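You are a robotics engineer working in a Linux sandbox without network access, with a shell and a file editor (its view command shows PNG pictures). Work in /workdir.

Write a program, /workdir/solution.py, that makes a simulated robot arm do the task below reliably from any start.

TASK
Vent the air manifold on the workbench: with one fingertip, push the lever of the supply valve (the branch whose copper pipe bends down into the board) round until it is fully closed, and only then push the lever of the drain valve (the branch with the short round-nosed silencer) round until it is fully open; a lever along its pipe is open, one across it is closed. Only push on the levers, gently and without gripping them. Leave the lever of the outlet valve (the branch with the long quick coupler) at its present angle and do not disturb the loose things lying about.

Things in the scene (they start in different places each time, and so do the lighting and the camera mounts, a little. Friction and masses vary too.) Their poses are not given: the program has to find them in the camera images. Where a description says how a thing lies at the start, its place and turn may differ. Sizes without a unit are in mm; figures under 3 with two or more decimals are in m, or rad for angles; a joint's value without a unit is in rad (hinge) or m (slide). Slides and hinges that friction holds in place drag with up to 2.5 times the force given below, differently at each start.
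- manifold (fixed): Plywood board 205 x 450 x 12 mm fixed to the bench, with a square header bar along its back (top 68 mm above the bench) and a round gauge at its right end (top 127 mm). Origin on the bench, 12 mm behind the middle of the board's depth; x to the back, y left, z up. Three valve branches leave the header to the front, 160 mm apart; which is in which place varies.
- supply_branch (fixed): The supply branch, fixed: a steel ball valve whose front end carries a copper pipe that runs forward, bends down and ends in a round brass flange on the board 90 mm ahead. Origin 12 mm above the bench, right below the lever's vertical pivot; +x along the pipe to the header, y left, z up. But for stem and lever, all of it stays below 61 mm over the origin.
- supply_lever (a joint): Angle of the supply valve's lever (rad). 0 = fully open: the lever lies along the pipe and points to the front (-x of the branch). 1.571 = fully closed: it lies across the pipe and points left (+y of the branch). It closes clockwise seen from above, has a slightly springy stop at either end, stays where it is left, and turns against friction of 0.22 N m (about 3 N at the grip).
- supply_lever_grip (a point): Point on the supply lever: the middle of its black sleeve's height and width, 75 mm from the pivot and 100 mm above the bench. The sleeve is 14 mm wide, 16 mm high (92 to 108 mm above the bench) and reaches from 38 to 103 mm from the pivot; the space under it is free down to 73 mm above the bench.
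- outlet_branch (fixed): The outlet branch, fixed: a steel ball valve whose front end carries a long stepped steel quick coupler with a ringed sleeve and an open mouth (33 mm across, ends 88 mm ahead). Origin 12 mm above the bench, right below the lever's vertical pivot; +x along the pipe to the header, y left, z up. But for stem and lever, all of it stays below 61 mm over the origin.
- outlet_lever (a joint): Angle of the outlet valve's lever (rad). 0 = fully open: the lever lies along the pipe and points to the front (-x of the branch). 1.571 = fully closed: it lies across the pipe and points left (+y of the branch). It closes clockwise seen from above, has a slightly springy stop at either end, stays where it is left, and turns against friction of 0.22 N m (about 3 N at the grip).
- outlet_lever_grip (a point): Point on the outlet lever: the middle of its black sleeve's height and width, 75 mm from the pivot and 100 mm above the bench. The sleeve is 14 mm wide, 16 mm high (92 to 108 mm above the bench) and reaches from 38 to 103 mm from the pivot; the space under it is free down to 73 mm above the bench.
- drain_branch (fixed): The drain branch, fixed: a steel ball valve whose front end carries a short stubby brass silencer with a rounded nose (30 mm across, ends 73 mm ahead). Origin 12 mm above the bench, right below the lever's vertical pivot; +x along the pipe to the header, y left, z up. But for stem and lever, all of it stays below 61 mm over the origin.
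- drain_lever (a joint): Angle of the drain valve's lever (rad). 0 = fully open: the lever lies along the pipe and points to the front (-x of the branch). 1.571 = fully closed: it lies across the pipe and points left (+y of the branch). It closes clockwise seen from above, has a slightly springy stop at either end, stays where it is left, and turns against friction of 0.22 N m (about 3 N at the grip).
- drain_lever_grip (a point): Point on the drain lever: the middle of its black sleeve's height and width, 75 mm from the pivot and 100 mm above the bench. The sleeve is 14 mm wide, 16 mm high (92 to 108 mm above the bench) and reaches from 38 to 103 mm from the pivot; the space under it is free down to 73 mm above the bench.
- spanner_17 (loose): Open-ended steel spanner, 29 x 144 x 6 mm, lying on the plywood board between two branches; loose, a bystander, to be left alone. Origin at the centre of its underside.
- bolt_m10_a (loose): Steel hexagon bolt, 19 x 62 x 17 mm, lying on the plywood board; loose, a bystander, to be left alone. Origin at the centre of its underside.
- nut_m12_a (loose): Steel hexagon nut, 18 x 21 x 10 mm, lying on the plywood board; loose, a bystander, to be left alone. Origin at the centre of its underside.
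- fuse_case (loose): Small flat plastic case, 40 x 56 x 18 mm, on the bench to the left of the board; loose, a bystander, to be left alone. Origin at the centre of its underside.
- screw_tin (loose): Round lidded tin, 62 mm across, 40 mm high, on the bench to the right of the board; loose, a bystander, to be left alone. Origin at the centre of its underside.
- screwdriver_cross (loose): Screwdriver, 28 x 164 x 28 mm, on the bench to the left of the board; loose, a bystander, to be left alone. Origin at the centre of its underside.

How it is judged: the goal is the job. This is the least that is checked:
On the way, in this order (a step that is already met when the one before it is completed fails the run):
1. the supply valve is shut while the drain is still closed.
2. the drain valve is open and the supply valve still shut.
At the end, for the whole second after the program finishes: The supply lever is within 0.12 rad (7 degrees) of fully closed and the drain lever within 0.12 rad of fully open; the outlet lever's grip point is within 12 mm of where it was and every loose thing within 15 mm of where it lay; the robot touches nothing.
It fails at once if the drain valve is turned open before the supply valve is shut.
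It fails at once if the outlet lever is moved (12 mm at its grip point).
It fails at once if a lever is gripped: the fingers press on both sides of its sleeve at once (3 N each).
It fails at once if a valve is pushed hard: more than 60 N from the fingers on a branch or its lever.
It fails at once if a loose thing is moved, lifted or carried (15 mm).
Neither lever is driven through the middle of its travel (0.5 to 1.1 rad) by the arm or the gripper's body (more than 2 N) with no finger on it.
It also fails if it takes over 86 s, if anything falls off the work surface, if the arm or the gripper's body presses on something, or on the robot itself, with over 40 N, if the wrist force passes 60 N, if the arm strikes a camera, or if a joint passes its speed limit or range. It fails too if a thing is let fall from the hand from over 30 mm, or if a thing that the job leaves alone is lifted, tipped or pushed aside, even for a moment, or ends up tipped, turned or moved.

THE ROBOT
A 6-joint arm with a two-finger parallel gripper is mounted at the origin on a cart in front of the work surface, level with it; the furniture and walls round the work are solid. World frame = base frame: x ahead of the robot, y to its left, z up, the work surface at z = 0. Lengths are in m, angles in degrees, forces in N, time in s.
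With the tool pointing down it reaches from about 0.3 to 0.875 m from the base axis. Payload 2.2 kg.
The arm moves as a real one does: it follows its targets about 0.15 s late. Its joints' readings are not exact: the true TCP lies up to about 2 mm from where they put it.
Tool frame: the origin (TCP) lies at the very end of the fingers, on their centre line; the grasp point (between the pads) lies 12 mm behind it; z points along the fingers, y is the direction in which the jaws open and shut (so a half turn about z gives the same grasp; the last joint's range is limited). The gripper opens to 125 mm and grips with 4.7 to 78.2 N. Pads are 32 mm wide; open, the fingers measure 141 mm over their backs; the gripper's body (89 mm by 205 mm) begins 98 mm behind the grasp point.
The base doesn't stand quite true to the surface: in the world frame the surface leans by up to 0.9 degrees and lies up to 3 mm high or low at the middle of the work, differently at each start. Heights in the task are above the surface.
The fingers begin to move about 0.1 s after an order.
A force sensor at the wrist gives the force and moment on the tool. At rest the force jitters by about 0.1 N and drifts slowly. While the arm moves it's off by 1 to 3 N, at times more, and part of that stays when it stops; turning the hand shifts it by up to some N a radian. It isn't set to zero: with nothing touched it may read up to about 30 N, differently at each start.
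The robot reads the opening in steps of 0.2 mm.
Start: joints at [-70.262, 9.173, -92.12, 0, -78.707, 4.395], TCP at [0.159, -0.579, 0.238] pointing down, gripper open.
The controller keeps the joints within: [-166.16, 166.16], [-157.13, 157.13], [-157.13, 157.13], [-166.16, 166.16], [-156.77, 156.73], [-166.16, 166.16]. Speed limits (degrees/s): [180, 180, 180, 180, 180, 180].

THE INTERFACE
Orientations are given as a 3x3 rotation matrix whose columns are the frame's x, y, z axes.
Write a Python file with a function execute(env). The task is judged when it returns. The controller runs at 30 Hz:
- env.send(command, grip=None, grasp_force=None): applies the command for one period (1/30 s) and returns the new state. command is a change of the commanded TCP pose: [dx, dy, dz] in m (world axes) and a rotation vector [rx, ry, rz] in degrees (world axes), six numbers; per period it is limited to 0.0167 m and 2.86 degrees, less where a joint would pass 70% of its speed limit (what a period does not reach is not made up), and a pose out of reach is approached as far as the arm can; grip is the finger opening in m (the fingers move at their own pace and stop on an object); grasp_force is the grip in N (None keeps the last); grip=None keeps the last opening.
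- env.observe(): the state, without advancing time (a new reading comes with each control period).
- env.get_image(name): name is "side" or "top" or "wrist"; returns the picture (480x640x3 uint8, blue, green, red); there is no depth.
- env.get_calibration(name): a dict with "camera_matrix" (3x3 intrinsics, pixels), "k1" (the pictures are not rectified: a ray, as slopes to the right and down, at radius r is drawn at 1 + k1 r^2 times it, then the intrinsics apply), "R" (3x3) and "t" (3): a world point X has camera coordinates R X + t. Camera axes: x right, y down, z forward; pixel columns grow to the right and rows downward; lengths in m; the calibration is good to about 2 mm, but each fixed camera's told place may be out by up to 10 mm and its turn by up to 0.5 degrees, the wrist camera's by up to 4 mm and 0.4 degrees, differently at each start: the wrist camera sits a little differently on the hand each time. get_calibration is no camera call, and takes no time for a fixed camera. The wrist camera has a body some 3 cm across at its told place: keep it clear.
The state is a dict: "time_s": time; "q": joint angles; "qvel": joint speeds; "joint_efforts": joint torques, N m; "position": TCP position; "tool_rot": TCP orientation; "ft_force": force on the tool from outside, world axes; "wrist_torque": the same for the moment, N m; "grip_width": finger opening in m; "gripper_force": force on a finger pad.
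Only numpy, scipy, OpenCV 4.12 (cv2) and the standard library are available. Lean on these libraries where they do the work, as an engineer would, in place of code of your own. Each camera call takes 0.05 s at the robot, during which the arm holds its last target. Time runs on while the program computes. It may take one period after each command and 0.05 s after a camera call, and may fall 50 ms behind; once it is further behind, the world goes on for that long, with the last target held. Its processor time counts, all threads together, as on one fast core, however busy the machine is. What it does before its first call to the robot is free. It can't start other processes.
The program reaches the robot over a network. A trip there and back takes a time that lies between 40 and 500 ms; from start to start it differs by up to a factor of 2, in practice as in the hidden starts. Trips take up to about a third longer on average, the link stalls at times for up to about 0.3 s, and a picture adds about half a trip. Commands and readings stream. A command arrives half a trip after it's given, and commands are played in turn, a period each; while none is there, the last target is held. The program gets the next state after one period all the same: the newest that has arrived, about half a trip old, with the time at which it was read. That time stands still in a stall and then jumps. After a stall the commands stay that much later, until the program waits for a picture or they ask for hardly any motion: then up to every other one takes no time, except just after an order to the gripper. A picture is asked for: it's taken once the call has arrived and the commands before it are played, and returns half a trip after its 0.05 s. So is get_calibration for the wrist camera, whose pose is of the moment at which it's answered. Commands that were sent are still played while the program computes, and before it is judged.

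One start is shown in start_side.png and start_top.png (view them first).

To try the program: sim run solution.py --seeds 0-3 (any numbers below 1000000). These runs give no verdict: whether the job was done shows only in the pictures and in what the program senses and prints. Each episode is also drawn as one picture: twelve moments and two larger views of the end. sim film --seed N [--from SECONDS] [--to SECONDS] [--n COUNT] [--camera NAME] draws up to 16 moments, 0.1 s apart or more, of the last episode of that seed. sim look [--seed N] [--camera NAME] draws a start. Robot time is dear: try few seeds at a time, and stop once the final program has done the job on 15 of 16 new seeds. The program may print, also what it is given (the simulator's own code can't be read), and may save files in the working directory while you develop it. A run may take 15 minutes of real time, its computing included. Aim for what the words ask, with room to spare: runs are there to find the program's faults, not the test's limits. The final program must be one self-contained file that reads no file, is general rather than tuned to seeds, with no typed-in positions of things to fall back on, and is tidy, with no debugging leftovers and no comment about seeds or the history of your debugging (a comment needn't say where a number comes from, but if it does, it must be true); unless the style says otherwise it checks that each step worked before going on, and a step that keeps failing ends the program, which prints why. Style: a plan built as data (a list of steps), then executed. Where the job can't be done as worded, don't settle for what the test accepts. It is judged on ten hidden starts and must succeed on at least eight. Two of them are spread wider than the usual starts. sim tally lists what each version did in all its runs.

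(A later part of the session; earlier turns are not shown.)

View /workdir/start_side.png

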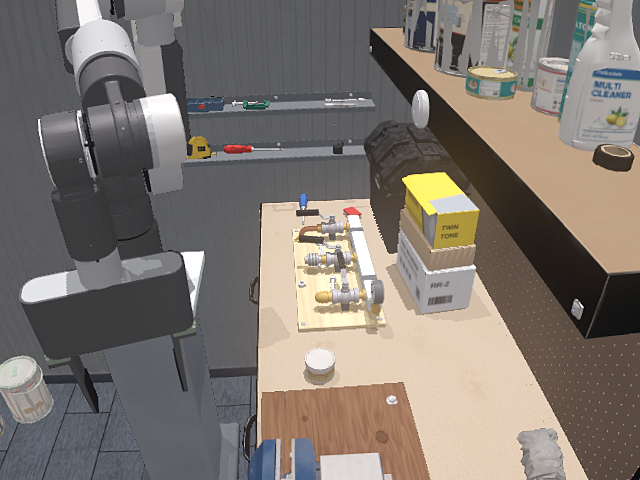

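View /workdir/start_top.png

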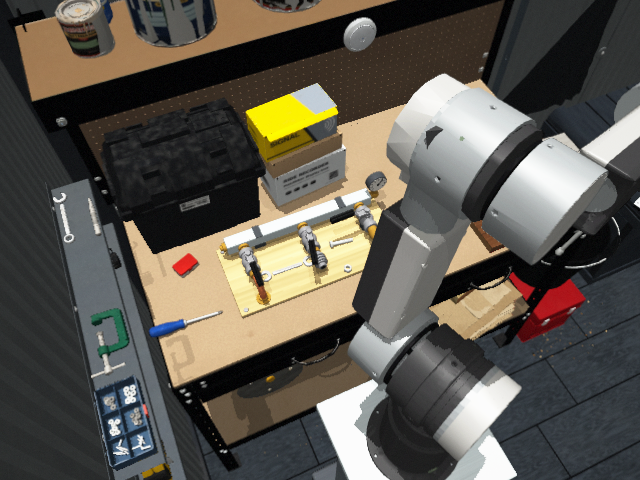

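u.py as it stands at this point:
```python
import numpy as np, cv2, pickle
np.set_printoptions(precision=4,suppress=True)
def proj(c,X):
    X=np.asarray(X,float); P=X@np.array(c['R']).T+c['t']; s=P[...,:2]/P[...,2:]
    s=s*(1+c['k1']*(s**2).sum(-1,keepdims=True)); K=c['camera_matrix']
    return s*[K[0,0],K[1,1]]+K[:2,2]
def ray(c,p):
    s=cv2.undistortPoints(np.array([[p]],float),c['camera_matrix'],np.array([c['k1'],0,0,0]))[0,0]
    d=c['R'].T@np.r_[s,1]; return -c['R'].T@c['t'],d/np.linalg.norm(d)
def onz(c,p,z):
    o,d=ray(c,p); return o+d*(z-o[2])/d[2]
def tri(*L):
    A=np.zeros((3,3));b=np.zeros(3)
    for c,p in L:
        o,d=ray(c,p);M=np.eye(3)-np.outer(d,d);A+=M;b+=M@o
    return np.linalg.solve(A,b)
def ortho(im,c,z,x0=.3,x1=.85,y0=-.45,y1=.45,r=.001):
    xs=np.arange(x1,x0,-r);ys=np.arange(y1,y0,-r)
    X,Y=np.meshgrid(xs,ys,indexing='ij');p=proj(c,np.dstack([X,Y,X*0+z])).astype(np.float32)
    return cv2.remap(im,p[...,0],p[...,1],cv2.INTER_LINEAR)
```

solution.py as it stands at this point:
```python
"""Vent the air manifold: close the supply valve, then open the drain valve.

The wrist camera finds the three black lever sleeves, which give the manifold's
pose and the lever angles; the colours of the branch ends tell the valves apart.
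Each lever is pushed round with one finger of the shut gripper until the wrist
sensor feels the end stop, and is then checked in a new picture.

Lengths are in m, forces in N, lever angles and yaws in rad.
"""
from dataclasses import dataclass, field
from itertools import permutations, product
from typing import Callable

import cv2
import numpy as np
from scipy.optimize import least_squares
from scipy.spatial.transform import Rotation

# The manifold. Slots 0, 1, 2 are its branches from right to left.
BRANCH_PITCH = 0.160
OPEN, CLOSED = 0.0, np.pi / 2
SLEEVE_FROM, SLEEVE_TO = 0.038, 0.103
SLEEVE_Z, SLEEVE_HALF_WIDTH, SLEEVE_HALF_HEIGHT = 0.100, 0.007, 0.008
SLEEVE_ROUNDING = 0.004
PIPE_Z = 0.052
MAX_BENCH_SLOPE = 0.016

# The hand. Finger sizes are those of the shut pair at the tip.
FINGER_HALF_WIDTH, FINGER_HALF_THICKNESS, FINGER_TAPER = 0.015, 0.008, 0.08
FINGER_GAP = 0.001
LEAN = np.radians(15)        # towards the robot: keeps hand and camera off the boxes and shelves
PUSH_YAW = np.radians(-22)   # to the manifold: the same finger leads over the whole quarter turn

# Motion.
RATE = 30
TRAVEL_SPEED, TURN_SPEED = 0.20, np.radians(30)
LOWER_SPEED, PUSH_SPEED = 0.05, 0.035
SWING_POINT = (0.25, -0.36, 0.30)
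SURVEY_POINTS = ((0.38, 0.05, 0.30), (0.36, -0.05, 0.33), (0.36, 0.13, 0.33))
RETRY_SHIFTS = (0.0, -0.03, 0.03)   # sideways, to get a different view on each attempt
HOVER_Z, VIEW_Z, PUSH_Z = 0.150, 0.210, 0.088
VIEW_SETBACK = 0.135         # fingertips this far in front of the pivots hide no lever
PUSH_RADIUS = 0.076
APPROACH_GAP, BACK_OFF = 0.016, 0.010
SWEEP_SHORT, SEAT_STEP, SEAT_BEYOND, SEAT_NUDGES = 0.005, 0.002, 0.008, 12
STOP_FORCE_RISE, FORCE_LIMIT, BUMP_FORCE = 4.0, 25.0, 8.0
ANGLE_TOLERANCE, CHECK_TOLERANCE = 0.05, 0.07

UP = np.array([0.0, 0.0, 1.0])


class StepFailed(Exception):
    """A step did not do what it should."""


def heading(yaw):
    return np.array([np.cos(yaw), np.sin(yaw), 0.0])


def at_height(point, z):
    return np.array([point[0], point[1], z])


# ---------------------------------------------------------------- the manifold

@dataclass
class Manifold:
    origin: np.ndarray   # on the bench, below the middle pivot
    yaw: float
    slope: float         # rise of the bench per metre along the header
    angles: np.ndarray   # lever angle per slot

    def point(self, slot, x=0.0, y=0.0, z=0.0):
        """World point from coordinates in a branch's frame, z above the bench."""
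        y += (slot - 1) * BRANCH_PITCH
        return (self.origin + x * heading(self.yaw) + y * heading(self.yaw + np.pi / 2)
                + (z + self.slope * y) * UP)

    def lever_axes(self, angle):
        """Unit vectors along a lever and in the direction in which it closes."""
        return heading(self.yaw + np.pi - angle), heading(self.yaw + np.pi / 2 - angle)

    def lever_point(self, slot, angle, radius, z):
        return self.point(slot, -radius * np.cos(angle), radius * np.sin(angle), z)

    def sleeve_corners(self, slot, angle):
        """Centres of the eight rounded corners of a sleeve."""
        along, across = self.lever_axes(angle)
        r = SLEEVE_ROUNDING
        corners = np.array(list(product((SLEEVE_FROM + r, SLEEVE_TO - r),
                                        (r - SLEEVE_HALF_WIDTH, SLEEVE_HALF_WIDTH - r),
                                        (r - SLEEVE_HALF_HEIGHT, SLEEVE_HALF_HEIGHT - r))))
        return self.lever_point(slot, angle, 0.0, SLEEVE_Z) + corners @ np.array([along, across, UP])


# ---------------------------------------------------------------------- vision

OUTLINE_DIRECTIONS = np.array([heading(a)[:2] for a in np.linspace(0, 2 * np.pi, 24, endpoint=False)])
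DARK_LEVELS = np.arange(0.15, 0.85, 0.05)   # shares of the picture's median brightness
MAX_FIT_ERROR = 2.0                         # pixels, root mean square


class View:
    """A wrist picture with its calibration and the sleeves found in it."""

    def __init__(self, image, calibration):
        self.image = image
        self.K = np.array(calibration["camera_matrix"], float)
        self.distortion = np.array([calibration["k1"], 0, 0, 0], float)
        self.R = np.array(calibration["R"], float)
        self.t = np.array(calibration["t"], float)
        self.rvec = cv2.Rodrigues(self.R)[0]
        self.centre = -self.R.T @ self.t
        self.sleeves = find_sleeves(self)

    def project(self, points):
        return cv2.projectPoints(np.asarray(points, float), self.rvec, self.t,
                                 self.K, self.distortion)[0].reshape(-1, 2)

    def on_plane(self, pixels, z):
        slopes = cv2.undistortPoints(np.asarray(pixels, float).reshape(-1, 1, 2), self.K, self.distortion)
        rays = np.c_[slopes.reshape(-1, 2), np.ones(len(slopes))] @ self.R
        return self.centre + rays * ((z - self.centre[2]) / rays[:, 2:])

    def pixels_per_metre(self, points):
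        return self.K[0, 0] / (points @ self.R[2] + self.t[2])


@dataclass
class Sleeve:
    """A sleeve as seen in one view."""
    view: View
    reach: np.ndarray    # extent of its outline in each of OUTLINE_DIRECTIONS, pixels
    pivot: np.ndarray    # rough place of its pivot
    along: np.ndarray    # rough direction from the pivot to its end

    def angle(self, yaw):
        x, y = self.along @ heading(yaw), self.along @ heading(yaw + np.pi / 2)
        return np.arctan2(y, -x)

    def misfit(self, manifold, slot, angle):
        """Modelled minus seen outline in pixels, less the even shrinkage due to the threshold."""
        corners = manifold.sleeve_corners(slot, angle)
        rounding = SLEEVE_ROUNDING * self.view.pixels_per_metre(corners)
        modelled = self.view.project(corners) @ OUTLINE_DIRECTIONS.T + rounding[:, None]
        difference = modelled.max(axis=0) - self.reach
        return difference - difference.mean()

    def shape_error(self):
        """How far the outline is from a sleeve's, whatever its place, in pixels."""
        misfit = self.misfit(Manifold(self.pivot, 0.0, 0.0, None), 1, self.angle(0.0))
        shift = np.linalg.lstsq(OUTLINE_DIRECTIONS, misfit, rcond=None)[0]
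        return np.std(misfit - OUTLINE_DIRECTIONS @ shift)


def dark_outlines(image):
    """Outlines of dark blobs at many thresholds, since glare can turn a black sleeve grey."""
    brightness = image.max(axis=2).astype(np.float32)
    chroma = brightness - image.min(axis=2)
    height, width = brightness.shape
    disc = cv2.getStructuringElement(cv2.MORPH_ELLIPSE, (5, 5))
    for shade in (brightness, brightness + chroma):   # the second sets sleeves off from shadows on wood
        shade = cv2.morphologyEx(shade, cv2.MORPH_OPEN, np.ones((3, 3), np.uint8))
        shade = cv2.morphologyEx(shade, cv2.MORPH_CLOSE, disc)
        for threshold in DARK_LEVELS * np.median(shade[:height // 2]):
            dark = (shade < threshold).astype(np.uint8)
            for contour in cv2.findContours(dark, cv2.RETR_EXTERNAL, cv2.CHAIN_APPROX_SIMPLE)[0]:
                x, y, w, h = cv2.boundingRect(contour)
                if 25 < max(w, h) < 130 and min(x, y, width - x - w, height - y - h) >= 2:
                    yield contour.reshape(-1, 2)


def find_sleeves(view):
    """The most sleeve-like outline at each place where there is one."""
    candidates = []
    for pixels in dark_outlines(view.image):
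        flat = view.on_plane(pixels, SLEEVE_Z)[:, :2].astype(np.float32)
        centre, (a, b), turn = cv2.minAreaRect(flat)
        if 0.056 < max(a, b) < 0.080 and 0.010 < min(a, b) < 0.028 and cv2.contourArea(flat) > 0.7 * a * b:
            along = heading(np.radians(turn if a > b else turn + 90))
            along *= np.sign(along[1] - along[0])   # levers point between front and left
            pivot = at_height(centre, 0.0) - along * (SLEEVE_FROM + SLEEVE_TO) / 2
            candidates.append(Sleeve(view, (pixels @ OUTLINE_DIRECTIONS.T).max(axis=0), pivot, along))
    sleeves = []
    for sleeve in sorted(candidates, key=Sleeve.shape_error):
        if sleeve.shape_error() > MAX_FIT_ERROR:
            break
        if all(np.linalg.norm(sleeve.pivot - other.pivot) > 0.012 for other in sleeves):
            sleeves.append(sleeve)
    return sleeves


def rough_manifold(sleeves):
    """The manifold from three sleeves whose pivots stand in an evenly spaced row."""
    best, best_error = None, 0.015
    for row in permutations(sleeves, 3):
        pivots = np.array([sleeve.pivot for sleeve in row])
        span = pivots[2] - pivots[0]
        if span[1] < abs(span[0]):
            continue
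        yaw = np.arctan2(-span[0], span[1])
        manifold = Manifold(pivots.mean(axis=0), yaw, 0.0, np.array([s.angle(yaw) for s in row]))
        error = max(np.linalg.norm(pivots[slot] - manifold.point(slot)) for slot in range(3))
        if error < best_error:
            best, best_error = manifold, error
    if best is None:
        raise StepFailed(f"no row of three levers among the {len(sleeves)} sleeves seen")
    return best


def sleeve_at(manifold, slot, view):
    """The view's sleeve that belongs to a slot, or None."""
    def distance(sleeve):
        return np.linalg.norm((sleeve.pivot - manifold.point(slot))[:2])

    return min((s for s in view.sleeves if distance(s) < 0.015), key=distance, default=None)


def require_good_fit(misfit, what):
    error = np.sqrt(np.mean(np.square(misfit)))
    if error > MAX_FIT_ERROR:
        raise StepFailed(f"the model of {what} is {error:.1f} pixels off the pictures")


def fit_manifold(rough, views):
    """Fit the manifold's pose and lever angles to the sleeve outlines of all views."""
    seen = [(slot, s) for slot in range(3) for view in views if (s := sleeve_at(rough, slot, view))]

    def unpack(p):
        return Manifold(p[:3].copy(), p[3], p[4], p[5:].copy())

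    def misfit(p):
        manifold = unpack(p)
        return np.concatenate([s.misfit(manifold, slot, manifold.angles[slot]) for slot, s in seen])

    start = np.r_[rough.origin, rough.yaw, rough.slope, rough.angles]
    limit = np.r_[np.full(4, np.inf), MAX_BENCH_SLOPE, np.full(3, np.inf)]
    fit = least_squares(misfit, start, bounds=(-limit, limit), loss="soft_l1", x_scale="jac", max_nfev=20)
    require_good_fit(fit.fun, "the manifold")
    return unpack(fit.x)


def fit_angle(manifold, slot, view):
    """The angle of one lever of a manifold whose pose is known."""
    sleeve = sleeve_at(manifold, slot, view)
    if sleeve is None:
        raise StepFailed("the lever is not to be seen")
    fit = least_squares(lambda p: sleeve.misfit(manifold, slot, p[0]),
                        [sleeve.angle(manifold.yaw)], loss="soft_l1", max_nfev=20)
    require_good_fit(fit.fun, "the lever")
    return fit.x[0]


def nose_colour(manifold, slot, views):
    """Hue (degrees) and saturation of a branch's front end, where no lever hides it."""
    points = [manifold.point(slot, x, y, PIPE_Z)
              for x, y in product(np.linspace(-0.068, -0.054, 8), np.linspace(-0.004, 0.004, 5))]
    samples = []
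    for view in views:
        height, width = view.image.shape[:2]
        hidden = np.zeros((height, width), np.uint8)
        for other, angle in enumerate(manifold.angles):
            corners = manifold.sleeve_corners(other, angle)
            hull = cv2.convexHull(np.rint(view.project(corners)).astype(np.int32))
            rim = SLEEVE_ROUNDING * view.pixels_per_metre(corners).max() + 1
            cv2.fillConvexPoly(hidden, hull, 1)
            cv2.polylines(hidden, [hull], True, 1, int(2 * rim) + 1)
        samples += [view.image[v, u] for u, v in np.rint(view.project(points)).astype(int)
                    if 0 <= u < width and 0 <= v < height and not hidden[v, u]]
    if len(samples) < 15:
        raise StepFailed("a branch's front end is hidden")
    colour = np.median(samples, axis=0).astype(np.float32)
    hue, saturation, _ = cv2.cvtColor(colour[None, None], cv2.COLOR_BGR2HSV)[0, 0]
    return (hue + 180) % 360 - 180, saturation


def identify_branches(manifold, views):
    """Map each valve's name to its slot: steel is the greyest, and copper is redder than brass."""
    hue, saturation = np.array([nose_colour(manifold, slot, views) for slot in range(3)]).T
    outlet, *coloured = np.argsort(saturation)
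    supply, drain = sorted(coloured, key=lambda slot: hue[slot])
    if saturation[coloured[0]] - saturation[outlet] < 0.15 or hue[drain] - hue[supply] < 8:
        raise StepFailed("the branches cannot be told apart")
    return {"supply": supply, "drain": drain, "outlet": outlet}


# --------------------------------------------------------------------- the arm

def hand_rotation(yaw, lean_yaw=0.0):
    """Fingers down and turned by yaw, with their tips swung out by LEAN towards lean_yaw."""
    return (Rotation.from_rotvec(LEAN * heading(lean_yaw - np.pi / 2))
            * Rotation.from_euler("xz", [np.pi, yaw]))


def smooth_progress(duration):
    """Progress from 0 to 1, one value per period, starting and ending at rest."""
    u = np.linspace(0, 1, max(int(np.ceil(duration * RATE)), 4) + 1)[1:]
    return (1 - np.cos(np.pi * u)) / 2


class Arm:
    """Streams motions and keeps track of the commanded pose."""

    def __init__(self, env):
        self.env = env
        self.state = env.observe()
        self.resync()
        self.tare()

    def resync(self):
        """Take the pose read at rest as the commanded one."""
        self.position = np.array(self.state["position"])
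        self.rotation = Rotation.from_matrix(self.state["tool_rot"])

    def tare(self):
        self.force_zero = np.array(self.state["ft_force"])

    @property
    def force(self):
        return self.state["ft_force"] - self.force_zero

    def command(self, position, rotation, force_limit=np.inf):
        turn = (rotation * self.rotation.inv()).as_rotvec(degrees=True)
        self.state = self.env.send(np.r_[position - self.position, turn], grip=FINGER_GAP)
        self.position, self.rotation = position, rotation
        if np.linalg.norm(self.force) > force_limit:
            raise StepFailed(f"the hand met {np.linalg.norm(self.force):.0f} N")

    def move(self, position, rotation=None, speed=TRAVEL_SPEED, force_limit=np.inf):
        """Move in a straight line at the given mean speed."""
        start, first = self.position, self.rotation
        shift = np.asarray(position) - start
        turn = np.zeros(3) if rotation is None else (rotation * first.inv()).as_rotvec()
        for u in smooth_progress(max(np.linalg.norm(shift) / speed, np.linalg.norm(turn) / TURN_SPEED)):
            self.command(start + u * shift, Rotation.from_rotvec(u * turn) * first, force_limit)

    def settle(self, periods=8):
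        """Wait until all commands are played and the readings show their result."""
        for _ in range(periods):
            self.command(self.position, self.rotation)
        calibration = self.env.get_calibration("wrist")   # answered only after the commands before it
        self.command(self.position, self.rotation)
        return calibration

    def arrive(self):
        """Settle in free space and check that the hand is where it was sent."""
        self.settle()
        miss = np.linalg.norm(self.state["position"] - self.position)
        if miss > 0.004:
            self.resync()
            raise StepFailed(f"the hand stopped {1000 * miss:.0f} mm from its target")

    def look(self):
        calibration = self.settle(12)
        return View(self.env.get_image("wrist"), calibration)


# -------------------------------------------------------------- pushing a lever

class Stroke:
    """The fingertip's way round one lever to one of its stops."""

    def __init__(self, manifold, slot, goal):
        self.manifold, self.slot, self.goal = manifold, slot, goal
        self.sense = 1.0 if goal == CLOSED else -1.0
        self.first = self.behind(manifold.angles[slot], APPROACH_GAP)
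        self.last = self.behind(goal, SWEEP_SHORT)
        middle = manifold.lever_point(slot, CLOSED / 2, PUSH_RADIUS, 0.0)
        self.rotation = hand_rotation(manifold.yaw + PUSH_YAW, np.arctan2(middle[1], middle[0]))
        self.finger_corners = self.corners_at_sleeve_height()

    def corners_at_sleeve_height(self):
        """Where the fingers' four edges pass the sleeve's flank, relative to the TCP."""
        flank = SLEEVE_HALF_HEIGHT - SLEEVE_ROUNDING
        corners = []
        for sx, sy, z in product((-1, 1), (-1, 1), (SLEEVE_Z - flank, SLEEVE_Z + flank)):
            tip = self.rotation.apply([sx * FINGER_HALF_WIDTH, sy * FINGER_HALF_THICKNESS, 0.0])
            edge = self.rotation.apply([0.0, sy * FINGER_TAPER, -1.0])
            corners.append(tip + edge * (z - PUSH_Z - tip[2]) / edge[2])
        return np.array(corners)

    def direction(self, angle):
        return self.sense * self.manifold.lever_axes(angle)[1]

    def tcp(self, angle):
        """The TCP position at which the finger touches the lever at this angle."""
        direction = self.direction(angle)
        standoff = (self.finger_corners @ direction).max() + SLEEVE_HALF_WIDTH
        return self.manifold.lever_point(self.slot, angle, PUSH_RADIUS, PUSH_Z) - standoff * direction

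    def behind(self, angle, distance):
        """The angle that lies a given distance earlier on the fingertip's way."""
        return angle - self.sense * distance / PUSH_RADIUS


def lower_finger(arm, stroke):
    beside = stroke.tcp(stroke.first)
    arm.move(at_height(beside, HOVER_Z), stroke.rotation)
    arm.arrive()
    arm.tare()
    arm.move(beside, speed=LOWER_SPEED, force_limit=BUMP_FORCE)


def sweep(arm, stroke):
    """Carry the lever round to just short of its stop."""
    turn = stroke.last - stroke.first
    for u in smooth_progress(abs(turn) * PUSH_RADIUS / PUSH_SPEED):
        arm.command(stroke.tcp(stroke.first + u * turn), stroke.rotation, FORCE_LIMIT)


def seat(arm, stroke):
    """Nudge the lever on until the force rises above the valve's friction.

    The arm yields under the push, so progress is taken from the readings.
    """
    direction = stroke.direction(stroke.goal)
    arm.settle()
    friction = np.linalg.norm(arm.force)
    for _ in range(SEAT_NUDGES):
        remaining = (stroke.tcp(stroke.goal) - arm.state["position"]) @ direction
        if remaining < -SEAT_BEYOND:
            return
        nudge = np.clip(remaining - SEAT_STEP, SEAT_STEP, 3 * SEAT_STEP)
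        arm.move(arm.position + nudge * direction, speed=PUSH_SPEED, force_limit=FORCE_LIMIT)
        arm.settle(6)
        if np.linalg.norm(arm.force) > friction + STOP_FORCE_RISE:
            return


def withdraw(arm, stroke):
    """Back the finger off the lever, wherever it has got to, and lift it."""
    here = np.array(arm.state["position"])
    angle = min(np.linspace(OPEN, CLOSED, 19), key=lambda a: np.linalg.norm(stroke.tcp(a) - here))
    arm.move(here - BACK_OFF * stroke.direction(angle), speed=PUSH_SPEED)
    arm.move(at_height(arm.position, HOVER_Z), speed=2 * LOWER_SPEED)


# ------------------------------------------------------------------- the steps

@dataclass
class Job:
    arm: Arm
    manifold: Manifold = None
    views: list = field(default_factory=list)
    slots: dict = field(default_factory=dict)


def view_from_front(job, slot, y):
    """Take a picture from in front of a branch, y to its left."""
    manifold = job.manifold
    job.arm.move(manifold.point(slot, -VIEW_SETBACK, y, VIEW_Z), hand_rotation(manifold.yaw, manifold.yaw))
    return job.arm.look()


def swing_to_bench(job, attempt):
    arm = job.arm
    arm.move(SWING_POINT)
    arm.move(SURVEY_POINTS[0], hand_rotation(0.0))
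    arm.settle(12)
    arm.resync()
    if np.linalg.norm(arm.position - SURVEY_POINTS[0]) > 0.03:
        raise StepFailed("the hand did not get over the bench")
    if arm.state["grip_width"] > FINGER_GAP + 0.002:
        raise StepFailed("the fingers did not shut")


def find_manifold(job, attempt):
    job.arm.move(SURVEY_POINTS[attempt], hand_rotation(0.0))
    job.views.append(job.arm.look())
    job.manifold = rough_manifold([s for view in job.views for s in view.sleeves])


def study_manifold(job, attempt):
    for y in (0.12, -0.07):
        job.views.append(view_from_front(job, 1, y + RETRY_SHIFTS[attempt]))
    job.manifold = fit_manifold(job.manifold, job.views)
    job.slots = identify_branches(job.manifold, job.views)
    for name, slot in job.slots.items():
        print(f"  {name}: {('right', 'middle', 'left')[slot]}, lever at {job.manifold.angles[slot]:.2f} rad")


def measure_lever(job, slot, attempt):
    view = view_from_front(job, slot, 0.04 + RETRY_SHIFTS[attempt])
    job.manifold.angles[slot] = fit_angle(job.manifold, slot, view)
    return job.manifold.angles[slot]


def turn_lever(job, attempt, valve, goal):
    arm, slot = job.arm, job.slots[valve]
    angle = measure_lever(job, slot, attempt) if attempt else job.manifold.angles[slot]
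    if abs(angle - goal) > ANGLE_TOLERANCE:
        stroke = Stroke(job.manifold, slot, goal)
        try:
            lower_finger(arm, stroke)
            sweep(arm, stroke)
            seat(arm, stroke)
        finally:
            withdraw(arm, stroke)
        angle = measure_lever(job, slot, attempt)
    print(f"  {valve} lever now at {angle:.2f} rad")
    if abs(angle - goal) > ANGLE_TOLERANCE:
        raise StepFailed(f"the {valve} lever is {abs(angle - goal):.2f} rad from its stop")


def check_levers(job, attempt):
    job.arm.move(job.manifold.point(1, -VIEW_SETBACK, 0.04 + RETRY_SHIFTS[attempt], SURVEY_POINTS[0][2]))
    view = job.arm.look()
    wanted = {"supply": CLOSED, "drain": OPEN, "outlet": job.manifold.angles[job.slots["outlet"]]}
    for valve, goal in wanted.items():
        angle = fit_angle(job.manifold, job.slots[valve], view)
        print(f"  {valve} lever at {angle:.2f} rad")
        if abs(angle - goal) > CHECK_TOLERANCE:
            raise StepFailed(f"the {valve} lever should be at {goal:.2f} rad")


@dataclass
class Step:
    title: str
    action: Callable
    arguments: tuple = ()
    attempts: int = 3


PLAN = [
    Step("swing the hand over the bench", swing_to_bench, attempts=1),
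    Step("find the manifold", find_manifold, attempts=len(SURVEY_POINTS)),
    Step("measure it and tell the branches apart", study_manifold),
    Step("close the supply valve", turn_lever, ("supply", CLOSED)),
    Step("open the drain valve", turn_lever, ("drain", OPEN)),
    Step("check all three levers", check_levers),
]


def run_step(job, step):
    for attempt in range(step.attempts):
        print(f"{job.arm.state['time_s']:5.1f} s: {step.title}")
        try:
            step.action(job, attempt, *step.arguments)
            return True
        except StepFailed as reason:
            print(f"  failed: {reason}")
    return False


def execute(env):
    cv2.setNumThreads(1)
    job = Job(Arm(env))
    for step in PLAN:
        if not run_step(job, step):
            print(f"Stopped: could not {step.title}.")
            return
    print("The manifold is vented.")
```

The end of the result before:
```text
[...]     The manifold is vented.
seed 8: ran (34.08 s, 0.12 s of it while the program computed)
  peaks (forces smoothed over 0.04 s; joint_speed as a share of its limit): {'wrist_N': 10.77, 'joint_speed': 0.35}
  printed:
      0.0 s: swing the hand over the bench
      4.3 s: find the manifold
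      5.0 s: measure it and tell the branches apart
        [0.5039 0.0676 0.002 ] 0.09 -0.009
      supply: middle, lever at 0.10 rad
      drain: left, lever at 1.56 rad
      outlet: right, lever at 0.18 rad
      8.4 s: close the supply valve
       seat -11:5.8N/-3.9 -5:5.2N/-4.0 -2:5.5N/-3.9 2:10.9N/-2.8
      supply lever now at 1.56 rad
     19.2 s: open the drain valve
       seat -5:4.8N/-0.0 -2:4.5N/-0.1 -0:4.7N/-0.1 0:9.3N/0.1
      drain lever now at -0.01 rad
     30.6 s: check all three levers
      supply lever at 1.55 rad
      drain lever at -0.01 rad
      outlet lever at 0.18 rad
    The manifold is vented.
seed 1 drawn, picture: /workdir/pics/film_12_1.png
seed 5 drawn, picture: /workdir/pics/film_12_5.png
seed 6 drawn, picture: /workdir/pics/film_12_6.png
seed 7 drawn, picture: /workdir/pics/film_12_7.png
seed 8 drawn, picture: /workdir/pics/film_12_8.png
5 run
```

```bash
cd /workdir; mkdir -p lk; for s in $(seq 100 159); do f=$(sim look --seed $s --camera top | awk '{print $2}'); cp $f lk/$s.png; done
cat > sp.py <<'E'
from u import *
D=pickle.load(open('d/probe.pkl','rb')); ref,c=D['top']
sift=cv2.SIFT_create(); mask=np.zeros((480,640),np.uint8); mask[:,:150]=255; mask[:200,:360]=255; mask[330:,:330]=255
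k0,d0=sift.detectAndCompute(ref,mask); out=[]
for s in range(100,160):
    im=cv2.imread(f'lk/{s}.png'); k,d=sift.detectAndCompute(im,None)
    m=[a for a,b in cv2.BFMatcher().knnMatch(d0,d,k=2) if a.distance<.7*b.distance]
    H,_=cv2.estimateAffinePartial2D(np.float32([k[a.trainIdx].pt for a in m]),np.float32([k0[a.queryIdx].pt for a in m]))
    o=ortho(cv2.warpAffine(im,H,(640,480)),c,.012,.3,.72,-.15,.45,.003)
    for y in (.3,.2): cv2.line(o,(int((.45-y)/.003),0),(int((.45-y)/.003),200),(255,0,255),1)
    cv2.line(o,(0,int(.32/.003)),(200,int(.32/.003)),(255,0,255),1)
    cv2.putText(o,str(s),(2,14),0,.5,(0,255,0),2); out.append(o)
cv2.imwrite('m.png',np.vstack([np.hstack(out[i:i+10]) for i in range(0,60,10)]))
E
python3 sp.py
```

View /workdir/m.png

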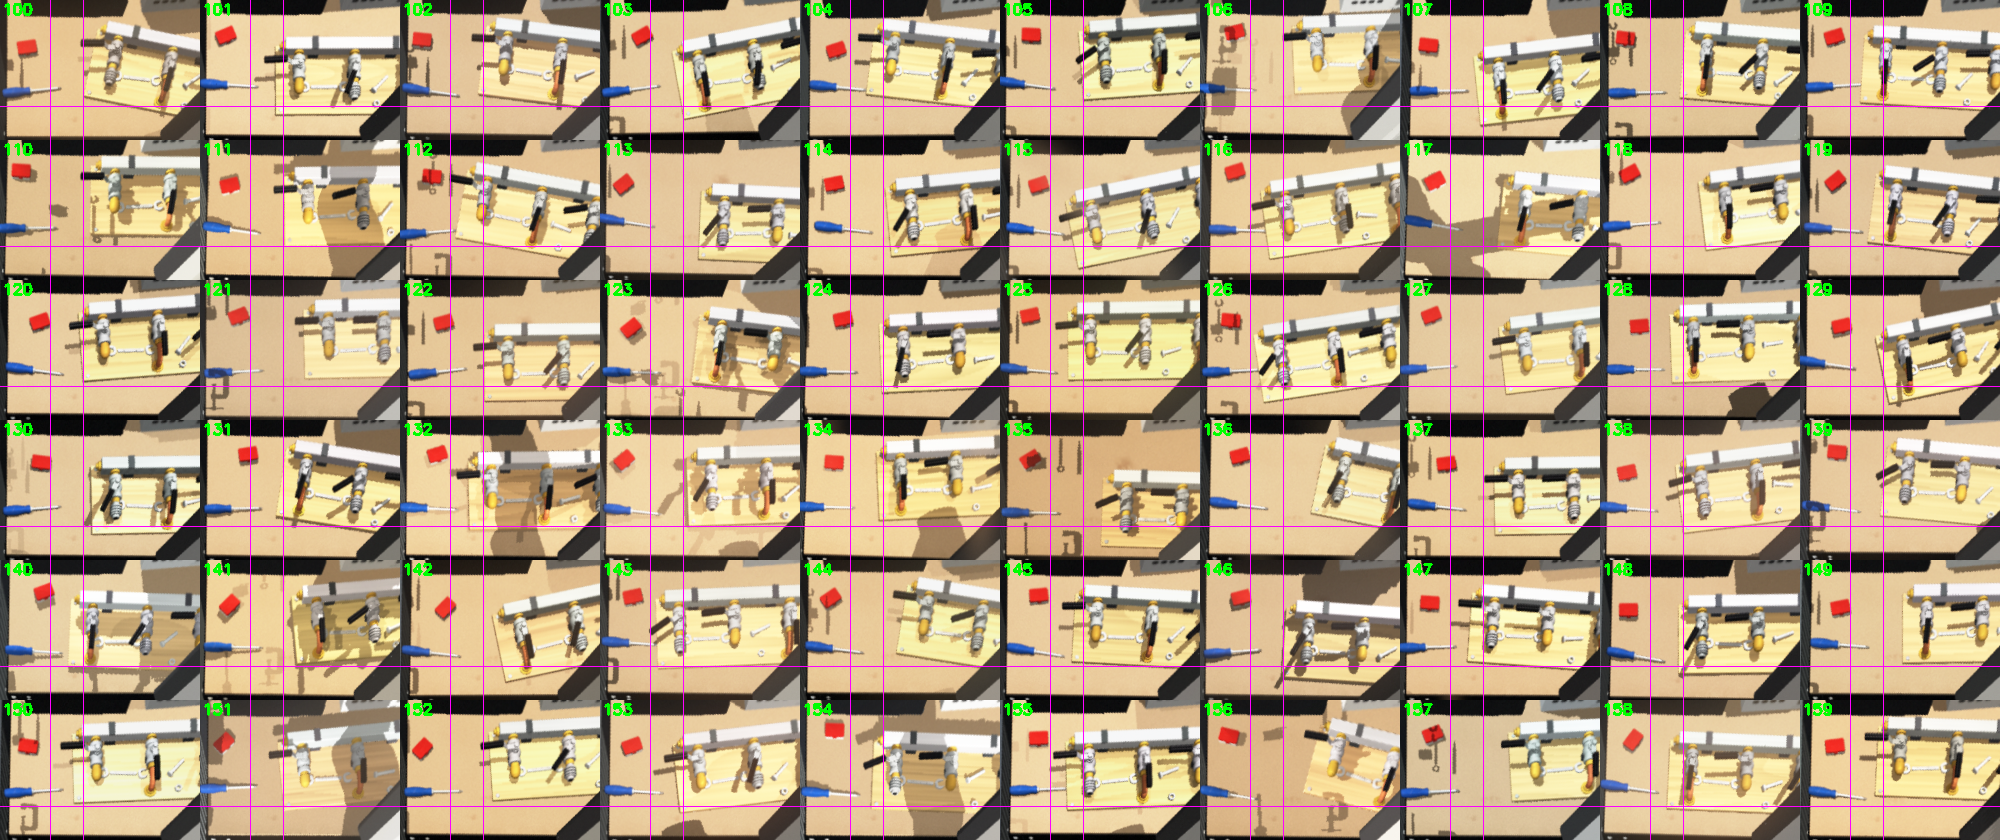

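```bash
cd /workdir; python3 - <<'E'
s=open('solution.py').read()
a=s.index('        middle = manifold.lever_point'); b=s.index('    def behind(')
s=s[:a]+'''
    def direction(self, angle):
        return self.sense * self.manifold.lever_axes(angle)[1]

    def rotation(self, angle):
        x, y, _ = self.manifold.lever_point(self.slot, angle, PUSH_RADIUS, 0.0)
        lean = np.interp(np.hypot(x, y), LEAN_REACHES, (LEAN, FAR_LEAN))
        return hand_rotation(self.manifold.yaw + PUSH_YAW, np.arctan2(y, x), lean)

    def finger_corners(self, angle):
        """Where the fingers' four edges pass the sleeve's flank, relative to the TCP."""
        flank = SLEEVE_HALF_HEIGHT - SLEEVE_ROUNDING
        sx, sy, z = np.array(list(product((-1, 1), (-1, 1), (SLEEVE_Z - flank, SLEEVE_Z + flank)))).T
        rotation = self.rotation(angle)
        tips = rotation.apply(np.c_[sx * FINGER_HALF_WIDTH, sy * FINGER_HALF_THICKNESS, np.zeros(8)])
        edges = rotation.apply(np.c_[np.zeros(8), sy * FINGER_TAPER, -np.ones(8)])
        return tips + edges * ((z - PUSH_Z - tips[:, 2]) / edges[:, 2])[:, None]

    def tcp(self, angle):
        """The TCP position at which the finger touches the lever at this angle."""
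        direction = self.direction(angle)
        standoff = (self.finger_corners(angle) @ direction).max() + SLEEVE_HALF_WIDTH
        return self.manifold.lever_point(self.slot, angle, PUSH_RADIUS, PUSH_Z) - standoff * direction

'''+s[b:]
s=s.replace("HOVER_Z), stroke.rotation)","HOVER_Z), stroke.rotation(stroke.first))")
s=s.replace("        arm.command(stroke.tcp(stroke.first + u * turn), stroke.rotation, FORCE_LIMIT)","        angle = stroke.first + u * turn\n        arm.command(stroke.tcp(angle), stroke.rotation(angle), FORCE_LIMIT)")
s=s.replace("def hand_rotation(yaw, lean_yaw=0.0):","def hand_rotation(yaw, lean_yaw=0.0, lean=LEAN):").replace("swung out by LEAN","swung out by lean").replace("from_rotvec(LEAN *","from_rotvec(lean *")
a=s.index("LEAN = np.rad"); b=s.index("\n# Motion.")
s=s[:a]+'''# The hand leans back towards the robot, the more the further it reaches, which
# keeps its body and the camera off the boxes and shelves round the manifold.
LEAN, FAR_LEAN, LEAN_REACHES = np.radians(15), np.radians(25), (0.48, 0.58)
PUSH_YAW = np.radians(-17)   # to the manifold: the same finger leads over the whole quarter turn
'''+s[b:]
s=s.replace("view_from_front(job, slot, 0.04 + RETRY_SHIFTS[attempt])","view_from_front(job, slot, RETRY_SHIFTS[attempt])")
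open('solution.py','w').write(s)
E
cat solution.py wrap.py > dev.py; sim run dev.py --seeds 112,125,135,136,111 | grep -v 'rms 0'
python3 -c "
from u import *
import glob
for f in sorted(glob.glob('d/r_*'))[-10:]:
    q=np.array([l[1]['q'] for l in pickle.load(open(f,'rb'))[0]]);print(q.min(0).round(),q.max(0).round())"
```

```text
seed 112: ran (34.98 s, 0.07 s of it while the program computed)
  peaks (forces smoothed over 0.04 s; joint_speed as a share of its limit): {'wrist_N': 19.69, 'joint_speed': 0.35}
  printed:
      0.0 s: swing the hand over the bench
      4.3 s: find the manifold
      5.0 s: measure it and tell the branches apart
        [4.976e-01 4.520e-02 1.000e-04] -0.16 0.008
      supply: middle, lever at 0.15 rad
      drain: left, lever at 1.57 rad
      outlet: right, lever at 1.24 rad
      8.6 s: close the supply valve
       seat -9:6.1N/-2.9 -4:5.7N/-2.9 -2:5.3N/-2.9 -0:8.5N/-3.0 0:20.1N/-3.3
      supply lever now at 1.57 rad
     19.5 s: open the drain valve
       seat -12:9.4N/5.6 -7:8.1N/5.5 -2:8.5N/5.4 -2:12.6N/5.6 -1:18.4N/5.8
      drain lever now at 0.02 rad
     31.8 s: check all three levers
      supply lever at 1.56 rad
      drain lever at -0.01 rad
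      outlet lever at 1.24 rad
    The manifold is vented.
seed 125: ran (37.29 s, 0.07 s of it while the program computed)
  peaks (forces smoothed over 0.04 s; joint_speed as a share of its limit): {'wrist_N': 15.14, 'joint_speed': 0.4}
  printed:
      0.0 s: swing the hand over the bench
      4.3 s: find the manifold
      5.1 s: measure it and tell the branches apart
        [0.5274 0.0296 0.0018] 0.016 0.007
      supply: right, lever at 0.14 rad
      drain: left, lever at 1.49 rad
      outlet: middle, lever at 0.66 rad
      8.6 s: close the supply valve
       seat -11:8.6N/-2.7 -5:8.0N/-2.8 -2:8.3N/-2.8 0:8.2N/-2.8 2:11.9N/-3.0 2:11.6N/-4.2 2:15.6N/-5.0
      supply lever now at 1.57 rad
     21.1 s: open the drain valve
       seat -10:7.9N/4.3 -5:6.9N/4.1 -2:7.2N/4.1 -1:9.2N/4.1 -1:13.8N/4.3
      drain lever now at -0.00 rad
     33.9 s: check all three levers
      supply lever at 1.57 rad
      drain lever at -0.01 rad
      outlet lever at 0.66 rad
    The manifold is vented.
seed 135: ran (33.63 s, 0.18 s of it while the program computed)
  peaks (forces smoothed over 0.04 s; joint_speed as a share of its limit): {'wrist_N': 11.06, 'joint_speed': 0.51}
  printed:
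      0.0 s: swing the hand over the bench
      4.3 s: find the manifold
      5.0 s: measure it and tell the branches apart
        [ 0.4513 -0.0731 -0.0026] -0.012 -0.015
      supply: right, lever at 0.10 rad
      drain: middle, lever at 1.56 rad
      outlet: left, lever at 1.15 rad
      8.3 s: close the supply valve
       seat -5:3.9N/0.0 -2:3.2N/-0.0 -0:3.5N/-0.0 1:5.8N/-0.2 2:10.7N/-0.7
      supply lever now at 1.55 rad
     19.3 s: open the drain valve
       seat -5:4.6N/-0.0 -2:4.6N/-0.0 0:5.5N/-0.5 0:11.2N/-0.5
      drain lever now at 0.00 rad
     30.6 s: check all three levers
      supply lever at 1.55 rad
      drain lever at -0.00 rad
      outlet lever at 1.14 rad
    The manifold is vented.
seed 136: ran (37.35 s, 0.14 s of it while the program computed)
  peaks (forces smoothed over 0.04 s; joint_speed as a share of its limit): {'wrist_N': 19.45, 'joint_speed': 0.44}
  printed:
      0.0 s: swing the hand over the bench
      4.3 s: find the manifold
      failed: no row of three levers among the 3 sleeves seen
      5.1 s: find the manifold
      6.7 s: measure it and tell the branches apart
        [ 0.5082 -0.1069 -0.0011] -0.187 -0.001
      supply: middle, lever at 0.05 rad
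      drain: right, lever at 1.55 rad
      outlet: left, lever at 0.31 rad
     10.4 s: close the supply valve
       seat -5:4.8N/0.3 -2:4.7N/0.1 -1:9.0N/-0.1
      supply lever now at 1.58 rad
     20.8 s: open the drain valve
       seat -7:8.8N/2.9 -2:8.8N/2.5 -0:8.7N/2.3 2:9.2N/2.3 3:12.5N/2.2 3:19.6N/2.2
      drain lever now at 0.00 rad
     33.5 s: check all three levers
      supply lever at 1.56 rad
      drain lever at 0.01 rad
      outlet lever at 0.31 rad
    The manifold is vented.
seed 111: ran (35.53 s, 0.07 s of it while the program computed)
  peaks (forces smoothed over 0.04 s; joint_speed as a share of its limit): {'wrist_N': 19.47, 'joint_speed': 0.45}
  printed:
      0.0 s: swing the hand over the bench
      4.3 s: find the manifold
      5.1 s: measure it and tell the branches apart
        [ 0.5221 -0.0229  0.0065] 0.035 -0.003
      supply: right, lever at 0.12 rad
      drain: left, lever at 1.50 rad
      outlet: middle, lever at 1.30 rad
      8.4 s: close the supply valve
       seat -11:5.7N/-2.8 -4:5.6N/-2.7 -1:6.2N/-2.5 1:9.6N/-2.7 1:19.5N/-3.0
      supply lever now at 1.54 rad
     19.6 s: open the drain valve
       seat -10:7.5N/3.8 -4:7.1N/3.6 -2:7.7N/3.6 -1:10.1N/3.7 -0:14.5N/3.8
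      drain lever now at 0.00 rad
     32.2 s: check all three levers
      supply lever at 1.56 rad
      drain lever at -0.01 rad
      outlet lever at 1.30 rad
    The manifold is vented.
seed 111 drawn, picture: /workdir/pics/film_17_111.png
seed 112 drawn, picture: /workdir/pics/film_17_112.png
seed 125 drawn, picture: /workdir/pics/film_17_125.png
seed 135 drawn, picture: /workdir/pics/film_17_135.png
seed 136 drawn, picture: /workdir/pics/film_17_136.png
5 run
[ -70.  -43. -139.  -12.  -86.   -6.] [ 46.   9. -92.   3. -44.  60.]
[ -70.  -45. -141.   -9.  -86.  -15.] [ 31.   9. -92.   4. -45.  41.]
[ -70.  -43. -137.   -9.  -87.  -15.] [ 35.   9. -93.   4. -45.  51.]
[ -70.  -44. -139.  -11.  -87.   -8.] [ 37.  10. -93.   2. -45.  55.]
[ -70.  -43. -140.  -12.  -86.   -1.] [ 52.   9. -92.   2. -44.  58.]
[ -70.  -44. -136.  -10.  -87.  -19.] [ 40.  10. -93.   5. -32.  54.]
[ -70.  -55. -148.   -7.  -87.  -41.] [ 25.   9. -93.  10. -45.  29.]
[ -70.  -47. -141.  -13.  -87.    4.] [ 47.  10. -93.   1. -31.  65.]
[ -70.  -44. -139.   -8.  -87.  -25.] [ 20.  10. -93.   6. -37.  34.]
[ -70.  -43. -137.   -8.  -87.  -30.] [ 33.  10. -92.   8. -34.  47.]
```

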